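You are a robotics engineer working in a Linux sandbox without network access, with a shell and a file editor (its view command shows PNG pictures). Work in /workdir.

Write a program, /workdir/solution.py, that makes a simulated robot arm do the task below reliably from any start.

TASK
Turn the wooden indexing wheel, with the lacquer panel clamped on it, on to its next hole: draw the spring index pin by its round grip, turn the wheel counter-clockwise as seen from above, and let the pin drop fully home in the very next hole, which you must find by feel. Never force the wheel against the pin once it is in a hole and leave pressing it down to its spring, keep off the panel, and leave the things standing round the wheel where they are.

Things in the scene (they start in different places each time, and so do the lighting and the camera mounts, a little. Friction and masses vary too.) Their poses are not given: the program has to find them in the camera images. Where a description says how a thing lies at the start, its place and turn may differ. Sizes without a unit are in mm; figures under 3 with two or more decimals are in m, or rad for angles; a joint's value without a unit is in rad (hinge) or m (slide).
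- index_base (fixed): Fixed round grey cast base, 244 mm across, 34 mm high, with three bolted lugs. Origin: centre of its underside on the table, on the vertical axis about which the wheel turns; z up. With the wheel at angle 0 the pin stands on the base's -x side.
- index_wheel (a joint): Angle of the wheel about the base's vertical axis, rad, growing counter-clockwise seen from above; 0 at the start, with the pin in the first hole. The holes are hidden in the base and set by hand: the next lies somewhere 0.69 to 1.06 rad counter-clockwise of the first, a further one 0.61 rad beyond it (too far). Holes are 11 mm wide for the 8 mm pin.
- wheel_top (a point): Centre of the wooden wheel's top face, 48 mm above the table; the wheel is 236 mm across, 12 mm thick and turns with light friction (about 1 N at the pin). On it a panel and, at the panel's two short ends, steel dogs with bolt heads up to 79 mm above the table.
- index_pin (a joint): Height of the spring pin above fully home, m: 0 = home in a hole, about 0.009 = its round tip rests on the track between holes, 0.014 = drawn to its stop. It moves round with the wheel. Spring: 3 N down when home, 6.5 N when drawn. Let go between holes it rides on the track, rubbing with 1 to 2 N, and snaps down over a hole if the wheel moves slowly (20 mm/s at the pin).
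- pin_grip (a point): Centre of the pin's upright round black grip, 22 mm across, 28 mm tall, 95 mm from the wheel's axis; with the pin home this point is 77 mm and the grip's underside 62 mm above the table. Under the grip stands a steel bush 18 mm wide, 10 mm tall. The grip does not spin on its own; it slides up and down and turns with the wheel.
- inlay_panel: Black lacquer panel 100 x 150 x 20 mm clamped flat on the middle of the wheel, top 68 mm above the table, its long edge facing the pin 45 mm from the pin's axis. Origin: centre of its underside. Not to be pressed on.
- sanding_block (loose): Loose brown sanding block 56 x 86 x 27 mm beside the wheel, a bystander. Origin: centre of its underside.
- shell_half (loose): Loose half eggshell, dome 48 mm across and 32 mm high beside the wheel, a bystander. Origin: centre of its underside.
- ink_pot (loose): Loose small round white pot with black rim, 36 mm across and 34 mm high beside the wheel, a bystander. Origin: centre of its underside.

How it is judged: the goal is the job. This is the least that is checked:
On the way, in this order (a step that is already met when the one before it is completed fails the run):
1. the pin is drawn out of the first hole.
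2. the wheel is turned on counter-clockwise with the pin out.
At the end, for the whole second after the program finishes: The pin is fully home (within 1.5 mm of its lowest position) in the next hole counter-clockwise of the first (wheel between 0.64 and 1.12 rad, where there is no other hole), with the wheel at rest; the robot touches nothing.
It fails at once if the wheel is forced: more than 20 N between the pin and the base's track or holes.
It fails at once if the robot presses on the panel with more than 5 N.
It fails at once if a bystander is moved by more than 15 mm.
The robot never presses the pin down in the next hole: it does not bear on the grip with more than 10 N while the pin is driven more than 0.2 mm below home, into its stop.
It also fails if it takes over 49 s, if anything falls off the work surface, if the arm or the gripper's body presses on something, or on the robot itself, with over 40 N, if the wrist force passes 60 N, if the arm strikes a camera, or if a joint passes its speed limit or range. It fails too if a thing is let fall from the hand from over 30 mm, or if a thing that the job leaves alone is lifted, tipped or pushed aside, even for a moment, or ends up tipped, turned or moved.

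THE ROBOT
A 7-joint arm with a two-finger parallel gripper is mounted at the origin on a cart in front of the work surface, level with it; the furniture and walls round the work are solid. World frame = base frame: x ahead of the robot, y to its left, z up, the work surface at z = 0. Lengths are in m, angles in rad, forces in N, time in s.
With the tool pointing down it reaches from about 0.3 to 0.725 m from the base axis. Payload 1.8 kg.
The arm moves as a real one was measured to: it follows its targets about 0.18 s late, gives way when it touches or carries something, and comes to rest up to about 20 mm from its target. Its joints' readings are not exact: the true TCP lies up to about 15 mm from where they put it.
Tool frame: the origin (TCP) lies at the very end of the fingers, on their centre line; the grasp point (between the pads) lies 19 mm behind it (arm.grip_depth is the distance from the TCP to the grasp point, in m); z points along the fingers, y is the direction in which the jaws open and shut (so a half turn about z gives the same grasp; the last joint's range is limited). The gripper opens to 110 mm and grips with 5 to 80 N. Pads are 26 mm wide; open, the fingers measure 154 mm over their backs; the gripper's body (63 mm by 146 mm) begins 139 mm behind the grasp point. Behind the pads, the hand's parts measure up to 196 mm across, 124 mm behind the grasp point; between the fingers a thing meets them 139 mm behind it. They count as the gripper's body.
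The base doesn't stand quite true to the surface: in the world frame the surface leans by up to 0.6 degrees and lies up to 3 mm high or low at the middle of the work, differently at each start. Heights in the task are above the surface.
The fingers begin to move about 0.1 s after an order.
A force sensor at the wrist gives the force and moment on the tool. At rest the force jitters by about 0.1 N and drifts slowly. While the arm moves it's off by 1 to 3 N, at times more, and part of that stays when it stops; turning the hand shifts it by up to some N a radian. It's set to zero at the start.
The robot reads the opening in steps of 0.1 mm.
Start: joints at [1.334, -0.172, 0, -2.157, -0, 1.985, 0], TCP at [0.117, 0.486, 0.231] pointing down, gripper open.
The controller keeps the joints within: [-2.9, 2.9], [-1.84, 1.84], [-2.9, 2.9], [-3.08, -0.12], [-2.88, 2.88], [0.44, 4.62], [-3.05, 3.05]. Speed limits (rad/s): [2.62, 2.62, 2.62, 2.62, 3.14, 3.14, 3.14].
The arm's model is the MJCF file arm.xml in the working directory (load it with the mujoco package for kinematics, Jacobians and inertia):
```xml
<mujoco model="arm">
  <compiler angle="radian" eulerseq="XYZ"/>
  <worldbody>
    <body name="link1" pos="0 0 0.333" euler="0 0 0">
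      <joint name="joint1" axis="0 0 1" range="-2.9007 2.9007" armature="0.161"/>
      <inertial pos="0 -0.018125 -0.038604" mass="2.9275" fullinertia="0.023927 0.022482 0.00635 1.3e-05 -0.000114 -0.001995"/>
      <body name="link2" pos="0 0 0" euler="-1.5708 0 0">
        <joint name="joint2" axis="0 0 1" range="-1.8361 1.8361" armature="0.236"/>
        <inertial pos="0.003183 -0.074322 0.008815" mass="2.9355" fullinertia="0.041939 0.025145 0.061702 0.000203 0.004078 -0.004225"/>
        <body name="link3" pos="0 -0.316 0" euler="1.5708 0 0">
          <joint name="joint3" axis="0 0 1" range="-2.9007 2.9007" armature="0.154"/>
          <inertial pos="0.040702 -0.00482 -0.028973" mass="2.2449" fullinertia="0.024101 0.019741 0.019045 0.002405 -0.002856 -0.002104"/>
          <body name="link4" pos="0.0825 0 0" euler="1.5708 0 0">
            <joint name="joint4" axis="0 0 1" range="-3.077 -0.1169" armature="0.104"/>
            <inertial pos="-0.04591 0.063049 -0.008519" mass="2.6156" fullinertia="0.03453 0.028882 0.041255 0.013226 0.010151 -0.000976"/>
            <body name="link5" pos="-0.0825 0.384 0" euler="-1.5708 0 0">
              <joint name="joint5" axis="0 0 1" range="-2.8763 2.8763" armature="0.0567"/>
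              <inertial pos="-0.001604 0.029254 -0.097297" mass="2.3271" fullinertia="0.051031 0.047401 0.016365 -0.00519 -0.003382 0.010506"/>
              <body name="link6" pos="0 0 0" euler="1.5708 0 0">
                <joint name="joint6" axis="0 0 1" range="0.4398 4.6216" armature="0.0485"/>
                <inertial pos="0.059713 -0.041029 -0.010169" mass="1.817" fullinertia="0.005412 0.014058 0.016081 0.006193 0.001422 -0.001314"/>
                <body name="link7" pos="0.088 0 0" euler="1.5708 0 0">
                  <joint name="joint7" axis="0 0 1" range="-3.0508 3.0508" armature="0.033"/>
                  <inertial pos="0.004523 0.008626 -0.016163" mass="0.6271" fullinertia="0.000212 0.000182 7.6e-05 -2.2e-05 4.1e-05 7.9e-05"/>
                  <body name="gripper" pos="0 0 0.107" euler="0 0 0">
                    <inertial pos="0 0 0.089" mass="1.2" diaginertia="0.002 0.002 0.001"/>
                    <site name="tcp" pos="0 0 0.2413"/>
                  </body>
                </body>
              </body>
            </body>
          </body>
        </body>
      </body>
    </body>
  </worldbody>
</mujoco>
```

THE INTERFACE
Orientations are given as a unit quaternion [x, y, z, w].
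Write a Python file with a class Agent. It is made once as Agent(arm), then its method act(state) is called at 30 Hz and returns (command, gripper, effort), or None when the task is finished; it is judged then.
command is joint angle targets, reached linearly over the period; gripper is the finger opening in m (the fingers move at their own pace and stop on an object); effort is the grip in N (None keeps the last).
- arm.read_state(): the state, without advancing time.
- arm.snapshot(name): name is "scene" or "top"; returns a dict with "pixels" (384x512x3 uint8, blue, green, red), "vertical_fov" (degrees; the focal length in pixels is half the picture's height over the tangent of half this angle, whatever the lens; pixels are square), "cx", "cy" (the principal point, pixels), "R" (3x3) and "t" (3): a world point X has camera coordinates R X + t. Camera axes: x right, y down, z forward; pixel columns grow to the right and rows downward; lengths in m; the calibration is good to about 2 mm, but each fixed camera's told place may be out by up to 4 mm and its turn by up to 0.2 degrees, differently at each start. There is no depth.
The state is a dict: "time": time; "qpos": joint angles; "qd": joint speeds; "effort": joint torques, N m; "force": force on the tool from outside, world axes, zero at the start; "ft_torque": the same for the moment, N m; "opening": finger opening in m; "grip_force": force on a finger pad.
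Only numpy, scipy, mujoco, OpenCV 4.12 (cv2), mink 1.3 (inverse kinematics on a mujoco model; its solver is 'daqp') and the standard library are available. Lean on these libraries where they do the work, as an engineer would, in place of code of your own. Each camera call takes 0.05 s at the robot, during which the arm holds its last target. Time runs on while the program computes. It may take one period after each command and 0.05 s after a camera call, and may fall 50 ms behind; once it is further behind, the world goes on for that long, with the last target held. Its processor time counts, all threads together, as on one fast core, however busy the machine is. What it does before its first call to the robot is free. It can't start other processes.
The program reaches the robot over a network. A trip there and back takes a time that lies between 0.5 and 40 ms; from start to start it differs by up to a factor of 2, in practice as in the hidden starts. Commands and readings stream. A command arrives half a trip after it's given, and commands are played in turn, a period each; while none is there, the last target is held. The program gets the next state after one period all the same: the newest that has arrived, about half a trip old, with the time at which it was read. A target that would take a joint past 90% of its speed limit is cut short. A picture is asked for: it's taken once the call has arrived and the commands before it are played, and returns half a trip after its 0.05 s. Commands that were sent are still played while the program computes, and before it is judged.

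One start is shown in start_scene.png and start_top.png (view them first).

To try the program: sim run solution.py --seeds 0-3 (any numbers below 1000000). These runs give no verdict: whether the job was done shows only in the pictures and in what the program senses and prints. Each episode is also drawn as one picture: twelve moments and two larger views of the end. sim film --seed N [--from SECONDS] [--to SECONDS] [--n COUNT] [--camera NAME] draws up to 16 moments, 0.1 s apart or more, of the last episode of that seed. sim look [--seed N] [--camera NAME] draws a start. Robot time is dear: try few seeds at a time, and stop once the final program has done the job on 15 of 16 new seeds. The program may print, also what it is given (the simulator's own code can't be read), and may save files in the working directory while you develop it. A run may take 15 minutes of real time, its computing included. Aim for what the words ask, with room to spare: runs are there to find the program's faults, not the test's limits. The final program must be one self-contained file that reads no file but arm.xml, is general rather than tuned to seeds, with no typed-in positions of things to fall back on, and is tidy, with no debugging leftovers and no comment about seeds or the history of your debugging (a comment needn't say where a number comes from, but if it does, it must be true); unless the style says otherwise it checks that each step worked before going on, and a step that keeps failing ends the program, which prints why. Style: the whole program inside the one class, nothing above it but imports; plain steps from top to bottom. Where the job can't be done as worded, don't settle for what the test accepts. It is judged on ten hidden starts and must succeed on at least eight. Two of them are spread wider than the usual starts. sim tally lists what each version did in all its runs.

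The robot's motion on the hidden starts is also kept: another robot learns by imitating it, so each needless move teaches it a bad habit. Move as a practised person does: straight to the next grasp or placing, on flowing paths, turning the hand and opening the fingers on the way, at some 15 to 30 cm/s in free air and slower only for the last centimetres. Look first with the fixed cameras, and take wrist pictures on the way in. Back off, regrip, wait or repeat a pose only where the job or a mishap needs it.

View /workdir/start_scene.png

View /workdir/start_top.png

```bash
cd /workdir; ls -la; sim --help; sim run --help; sim look --help; sim film --help; nproc; python -V
```

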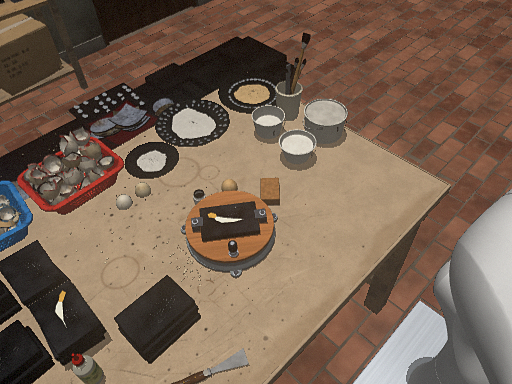

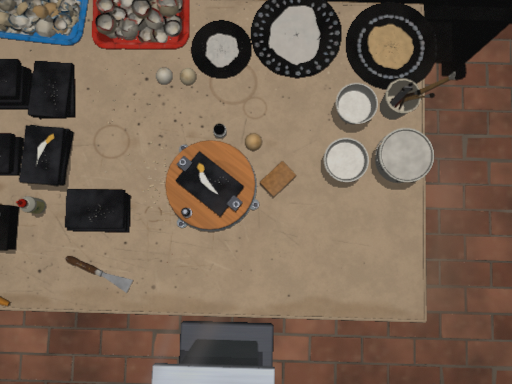

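```text
total 624
drwxr-xr-x  3 agent agent   4096 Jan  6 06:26 .
drwxr-xr-x 23 root  root    4096 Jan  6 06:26 ..
-rw-r--r--  1 agent agent   2518 Jan  1  1970 arm.xml
drwxr-xr-x  2 agent agent   4096 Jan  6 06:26 pics
-rw-r--r--  1 agent agent 368032 Jan  1  1970 start_scene.png
-rw-r--r--  1 agent agent 253388 Jan  1  1970 start_top.png
usage: sim [-h] {run,look,film,tally} ...

positional arguments:
  {run,look,film,tally}

options:
  -h, --help            show this help message and exit
usage: sim run [-h] [--seeds SEEDS] [--film] program

positional arguments:
  program

options:
  -h, --help     show this help message and exit
  --seeds SEEDS
  --film
usage: sim look [-h] [--seed SEED] [--camera CAMERA]

options:
  -h, --help       show this help message and exit
  --seed SEED
  --camera CAMERA
usage: sim film [-h] [--seed SEED] [--from START] [--to STOP] [--n N]
                [--camera CAMERA]

options:
  -h, --help       show this help message and exit
  --seed SEED
  --from START
  --to STOP
  --n N
  --camera CAMERA
4
Python 3.13.15
```

```bash
cd /workdir; mkdir -p data; cat > grab.py <<'E'
import pickle, os, time, numpy as np
class Agent:
    def __init__(self, arm):
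        self.arm=arm
    def act(self, s):
        d={n:self.arm.snapshot(n) for n in ("scene","top")}
        d['state']=s
        n=f"data/g{time.time_ns()}.pkl"
        pickle.dump(d,open(n,'wb'))
        print(n, s, [a for a in dir(self.arm) if a[0]!='_'], self.arm.grip_depth)
        for k in ("scene","top"):
            c=d[k]; print(k,c['vertical_fov'],c['cx'],c['cy'],-np.array(c['R']).T@np.array(c['t']), np.array(c['R'])[2])
        return None
E
time sim run grab.py --seeds 0-5; ls data pics; sim look --seed 6
```

```text
seed 0: ran (1.43 s)
  peaks (forces smoothed over 0.04 s; joint_speed as a share of its limit): {'wrist_N': 0.04, 'joint_speed': 0.0}
  printed:
    data/g1799216823207721464.pkl {'time': 0.0, 'qpos': array([ 1.33398735e+00, -1.68857998e-01,  2.40137778e-05, -2.15613778e+00,
            4.82134781e-07,  1.98534819e+00,  2.36333207e-05]), 'qd': array([-0.00138626, -0.00036579, -0.00102207,  0.00017119,  0.00083836,
            0.00198944,  0.00035381]), 'effort': array([ -0.05539908, -27.74983478,  -0.21101777,  25.20870653,
             0.74619919,   2.6499291 ,  -0.02985447]), 'force': array([0., 0., 0.]), 'ft_torque': array([-0.00221088, -0.00143008, -0.00332551]), 'grip_force': 0.0, 'opening': 0.11048400000000001} ['MotionError', 'grip_depth', 'read_state', 'snapshot'] 0.0189
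    scene 48.69910567966233 263.4673235731835 194.34852061931693 [0.0575868  0.43018599 0.94052616] [ 0.45867776 -0.4737907  -0.751756  ]
    top 40.39638654565979 255.1855158322638 189.26783052494582 [ 0.46787444 -0.09119215  1.38321265] [ 0.11395866  0.00395017 -0.99347764]
seed 1: ran (1.42 s)
  peaks (forces smoothed over 0.04 s; joint_speed as a share of its limit): {'wrist_N': 0.07, 'joint_speed': 0.0}
  printed:
    data/g1799216823154738616.pkl {'time': 0.0, 'qpos': array([ 1.33400285e+00, -1.68827431e-01,  2.84650907e-06, -2.15614902e+00,
            4.49574045e-06,  1.98539123e+00, -6.42890563e-06]), 'qd': array([-0.00107099, -0.00044038,  0.00153438,  0.00104919,  0.00064489,
            0.00134718,  0.00055754]), 'effort': array([ -0.23506142, -27.50531041,  -0.41444866,  25.2813961 ,
             0.75308427,   2.68116121,  -0.03037717]), 'force': array([0., 0., 0.]), 'ft_torque': array([ 0.00328164, -0.00750825,  0.00222139]), 'grip_force': 0.0, 'opening': 0.11048400000000001} ['MotionError', 'grip_depth', 'read_state', 'snapshot'] 0.0189
    scene 48.69910567966233 263.4673235731835 194.34852061931693 [0.08052545 0.45372853 0.94332961] [ 0.47084895 -0.46255627 -0.75122764]
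    top 40.39638654565979 255.1855158322638 189.26783052494582 [ 0.48129516 -0.09418434  1.37850175] [ 0.08120621 -0.00846403 -0.99666138]
seed 2: ran (1.42 s)
  peaks (forces smoothed over 0.04 s; joint_speed as a share of its limit): {'wrist_N': 0.04, 'joint_speed': 0.0}
  printed:
    data/g1799216823182602836.pkl {'time': 0.0, 'qpos': array([ 1.33402326e+00, -1.68847539e-01,  1.26332594e-05, -2.15614006e+00,
           -1.17028544e-05,  1.98539941e+00,  3.90408018e-06]), 'qd': array([ 6.92730072e-04,  8.66755113e-04,  1.06136451e-03, -5.16533898e-04,
            1.01234492e-03,  4.43517943e-04, -5.69870229e-05]), 'effort': array([-1.18143427e-02, -2.77999716e+01, -1.77098019e-01,  2.51961466e+01,
            7.52820534e-01,  2.64539608e+00, -4.80630658e-02]), 'force': array([0., 0., 0.]), 'ft_torque': array([ 0.00082647,  0.00431175, -0.00234834]), 'grip_force': 0.0, 'opening': 0.11048400000000001} ['MotionError', 'grip_depth', 'read_state', 'snapshot'] 0.0189
    scene 48.69910567966233 263.4673235731835 194.34852061931693 [0.05173373 0.42693505 0.94747043] [ 0.46853388 -0.46335482 -0.75218237]
    top 40.39638654565979 255.1855158322638 189.26783052494582 [ 0.45193337 -0.11124655  1.40327126] [ 0.11149767  0.00921133 -0.993722  ]
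seed 3: ran (1.44 s)
  peaks (forces smoothed over 0.04 s; joint_speed as a share of its limit): {'wrist_N': 0.03, 'joint_speed': 0.0}
  printed:
    data/g1799216823170100987.pkl {'time': 0.0, 'qpos': array([ 1.33400855e+00, -1.68845984e-01, -2.61947787e-06, -2.15614121e+00,
            2.61887857e-05,  1.98537999e+00,  8.49916067e-06]), 'qd': array([ 1.21288634e-04,  8.06445139e-04, -5.81834817e-04, -7.31674251e-04,
           -5.28623905e-05, -5.07600917e-04, -1.98211643e-04]), 'effort': array([ 2.45970746e-01, -2.77333707e+01,  1.10000261e-01,  2.51942911e+01,
            7.67907970e-01,  2.66092651e+00, -2.68772430e-02]), 'force': array([0., 0., 0.]), 'ft_torque': array([-0.00218408, -0.00303626, -0.00464297]), 'grip_force': 0.0, 'opening': 0.11048400000000001} ['MotionError', 'grip_depth', 'read_state', 'snapshot'] 0.0189
    scene 48.69910567966233 263.4673235731835 194.34852061931693 [0.05291142 0.44200176 0.94321532] [ 0.47724032 -0.46210353 -0.74746371]
    top 40.39638654565979 255.1855158322638 189.26783052494582 [ 0.45601211 -0.10608156  1.39570315] [ 0.10693703  0.00654377 -0.99424426]
seed 4: ran (1.44 s)
  peaks (forces smoothed over 0.04 s; joint_speed as a share of its limit): {'wrist_N': 0.04, 'joint_speed': 0.0}
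  printed:
    data/g1799216826368981465.pkl {'time': 0.0, 'qpos': array([ 1.33400648e+00, -1.68825660e-01,  8.30287110e-06, -2.15612472e+00,
            7.70293507e-06,  1.98538230e+00, -2.44972886e-05]), 'qd': array([-0.00048024, -0.00053786, -0.00038813,  0.00016152,  0.00056861,
           -0.00028416, -0.0002506 ]), 'effort': array([ -0.16041787, -27.51712552,  -0.35475656,  25.26890048,
             0.73916808,   2.69985387,  -0.0525715 ]), 'force': array([0., 0., 0.]), 'ft_torque': array([ 0.00862393, -0.00619407,  0.00926112]), 'grip_force': 0.0, 'opening': 0.11048400000000001} ['MotionError', 'grip_depth', 'read_state', 'snapshot'] 0.0189
    scene 48.69910567966233 263.4673235731835 194.34852061931693 [0.07466104 0.45783912 0.96437808] [ 0.45636202 -0.47278326 -0.75379685]
    top 40.39638654565979 255.1855158322638 189.26783052494582 [ 0.47975112 -0.09401334  1.37876277] [ 0.11021155 -0.01071351 -0.99385041]
seed 5: ran (1.44 s)
  peaks (forces smoothed over 0.04 s; joint_speed as a share of its limit): {'wrist_N': 0.03, 'joint_speed': 0.0}
  printed:
    data/g1799216826349887001.pkl {'time': 0.0, 'qpos': array([ 1.33400951e+00, -1.68865670e-01,  4.54510061e-06, -2.15616547e+00,
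            1.06206131e-05,  1.98535815e+00, -2.89695145e-05]), 'qd': array([-0.00062751, -0.00154247,  0.00032702, -0.00017946,  0.00065707,
           -0.00177253, -0.0008733 ]), 'effort': array([-5.98718926e-02, -2.78508795e+01, -2.29630467e-01,  2.51647832e+01,
            7.37440361e-01,  2.63775444e+00, -2.27847954e-02]), 'force': array([0., 0., 0.]), 'ft_torque': array([-0.00072882,  0.00195082,  0.00312719]), 'grip_force': 0.0, 'opening': 0.11048400000000001} ['MotionError', 'grip_depth', 'read_state', 'snapshot'] 0.0189
    scene 48.69910567966233 263.4673235731835 194.34852061931693 [0.0635451  0.45374107 0.94091531] [ 0.49041472 -0.47028289 -0.73370798]
    top 40.39638654565979 255.1855158322638 189.26783052494582 [ 0.44571787 -0.10795947  1.40359109] [ 0.12124646  0.00463242 -0.99261162]
6 run
data:
g1799216823154738616.pkl
g1799216823170100987.pkl
g1799216823182602836.pkl
g1799216823207721464.pkl
g1799216826349887001.pkl
g1799216826368981465.pkl

pics:
picture: /workdir/pics/look_1.png

real	0m8.420s
user	0m0.022s
sys	0m0.004s
```

```bash
cd /workdir; cat > view.py <<'E'
import pickle,glob,cv2,numpy as np
rows=[]
for f in sorted(glob.glob('data/g*.pkl')):
    d=pickle.load(open(f,'rb'))
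    c=d['top']; im=c['pixels']; hsv=cv2.cvtColor(im,cv2.COLOR_BGR2HSV)
    r=[]
    for k in ('top','scene'):
        c=d[k]; fo=192/np.tan(np.radians(c['vertical_fov'])/2)
        p=c['R']@np.array([.56,0.,.05])+c['t']; u=int(fo*p[0]/p[2]+c['cx']); v=int(fo*p[1]/p[2]+c['cy'])
        r.append(cv2.resize(c['pixels'][v-80:v+80,u-80:u+80],None,fx=3,fy=3,interpolation=cv2.INTER_CUBIC))
    rows.append(np.vstack(r)); print(f,-c['R'].T@c['t'])
cv2.imwrite('a.png',np.hstack(rows[:3]));cv2.imwrite('b.png',np.hstack(rows[3:]))
E
python view.py
```

View /workdir/a.png

View /workdir/b.png

View /workdir/pics/look_1.png

```text
data/g1799216823154738616.pkl [0.08052545 0.45372853 0.94332961]
data/g1799216823170100987.pkl [0.05291142 0.44200176 0.94321532]
data/g1799216823182602836.pkl [0.05173373 0.42693505 0.94747043]
data/g1799216823207721464.pkl [0.0575868  0.43018599 0.94052616]
data/g1799216826349887001.pkl [0.0635451  0.45374107 0.94091531]
data/g1799216826368981465.pkl [0.07466104 0.45783912 0.96437808]
```

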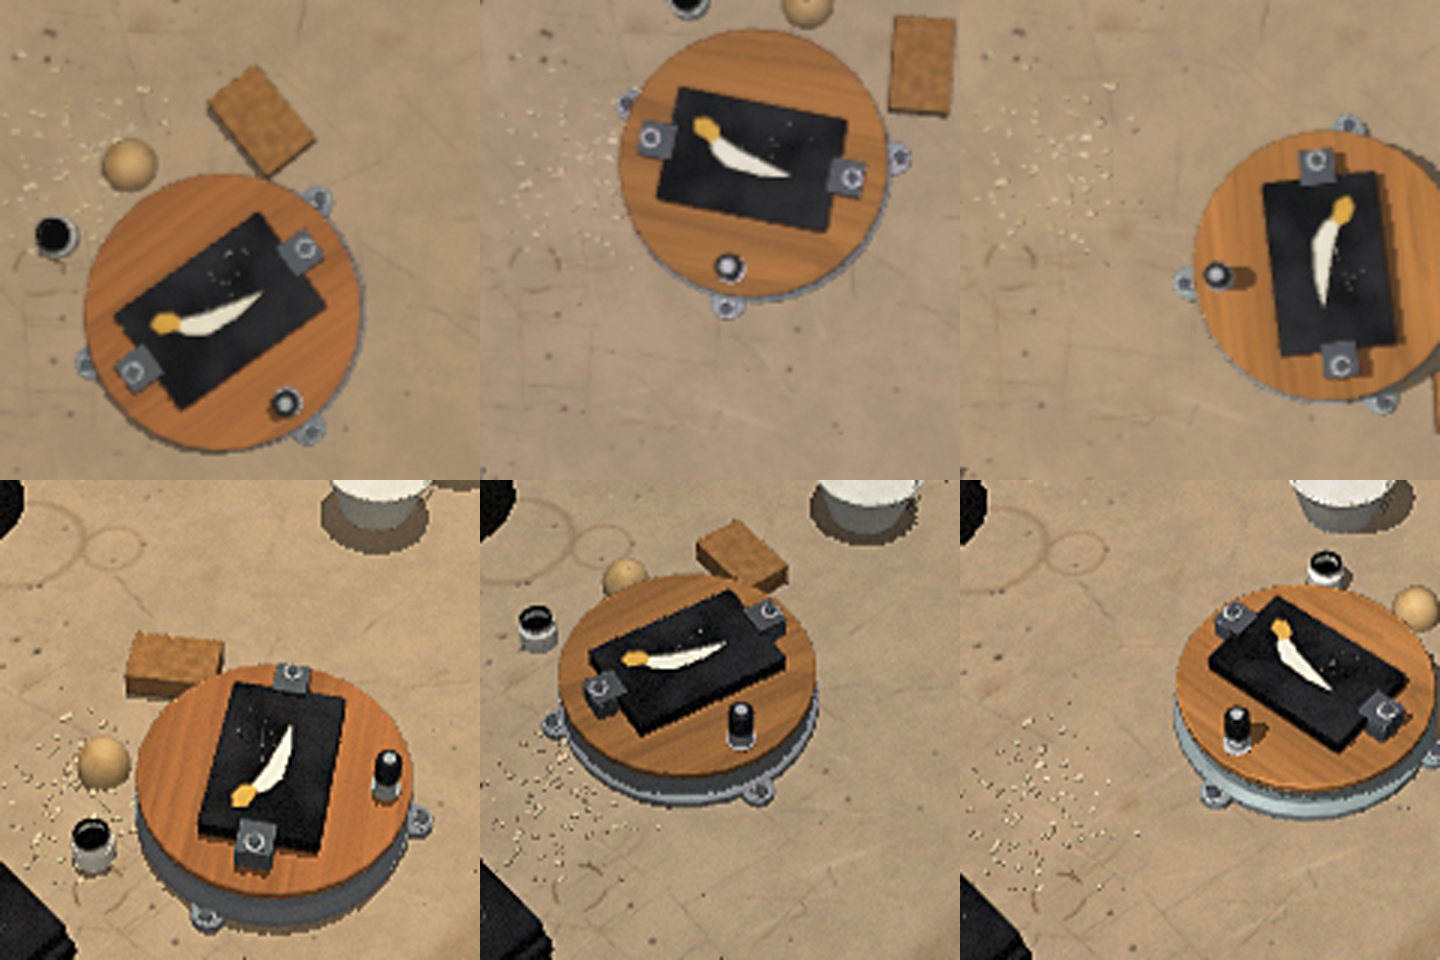

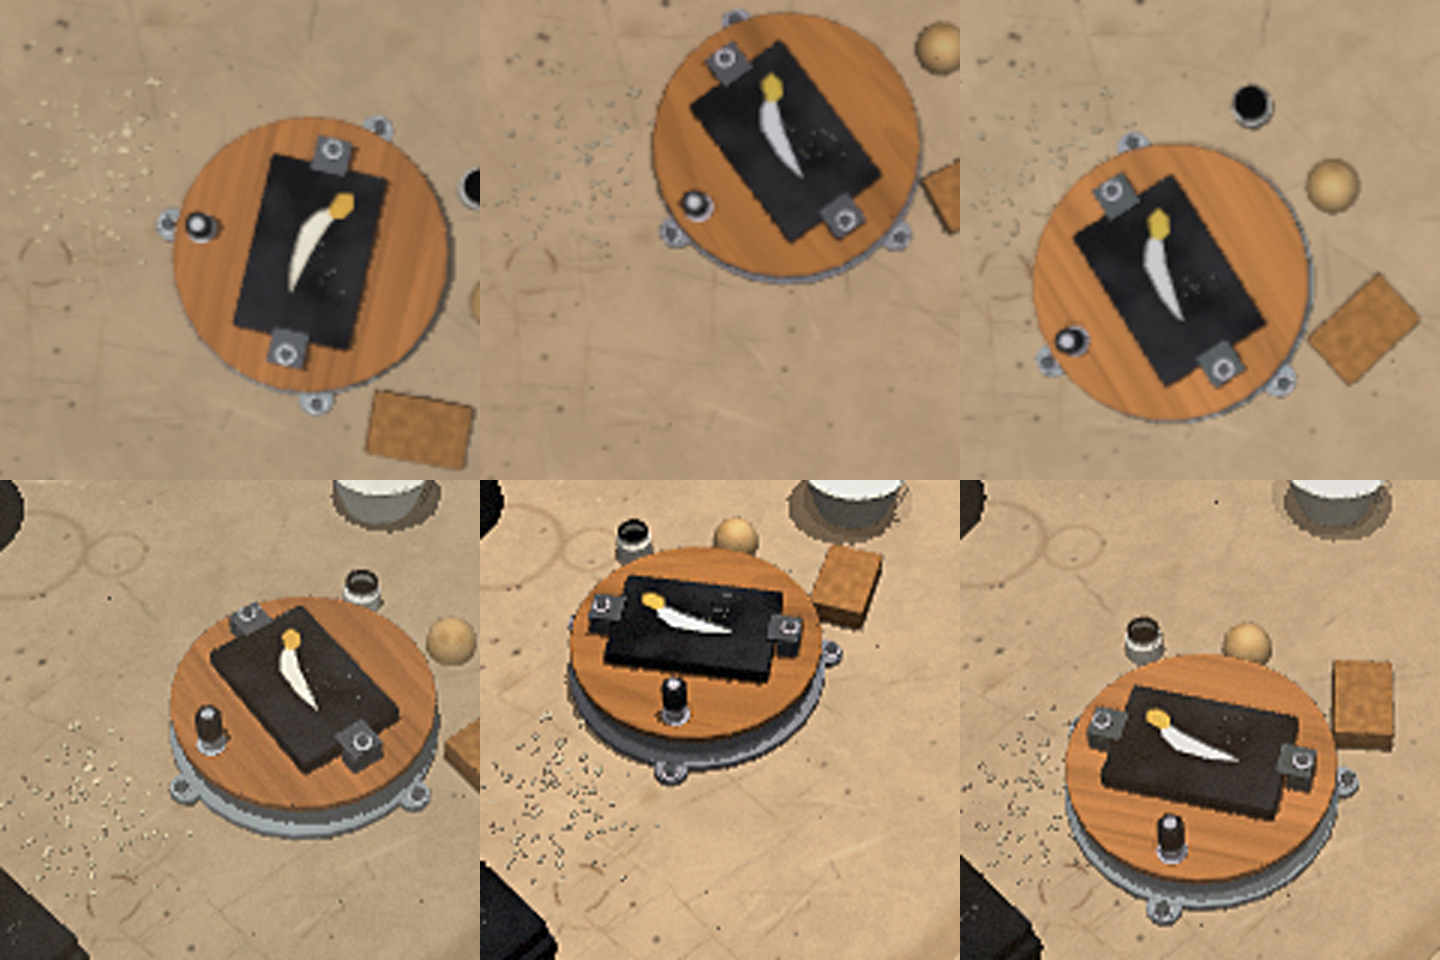

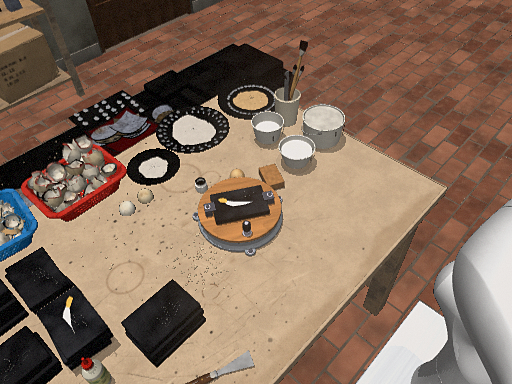

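```bash
cd /workdir; cat > v2.py <<'E'
import pickle,glob,cv2,numpy as np
def project(c,P):
    f=192/np.tan(np.radians(c['vertical_fov'])/2)
    p=P@np.asarray(c['R']).T+c['t']
    return f*p[...,:2]/p[...,2:]+[c['cx'],c['cy']]
rows=[]
for f in sorted(glob.glob('data/g*.pkl')):
    d=pickle.load(open(f,'rb')); r=[]
    for k in ('top','scene'):
        c=d[k]
        X,Y=np.meshgrid(np.arange(.3,.8,.002),np.arange(-.3,.2,.002),indexing='ij')
        uv=project(c,np.dstack([X,Y,X*0+.048])).astype('f4')
        im=cv2.remap(c['pixels'],uv,None,cv2.INTER_LINEAR)
        x=im.astype('f4'); w=(x[...,2]-x[...,0])/(x[...,2]+x[...,0]+20)
        r+= [im,cv2.applyColorMap(np.clip(w*400,0,255).astype('u1'),cv2.COLORMAP_JET)]
    rows.append(np.vstack(r))
cv2.imwrite('a.png',np.hstack(rows))
E
python v2.py
```

View /workdir/a.png

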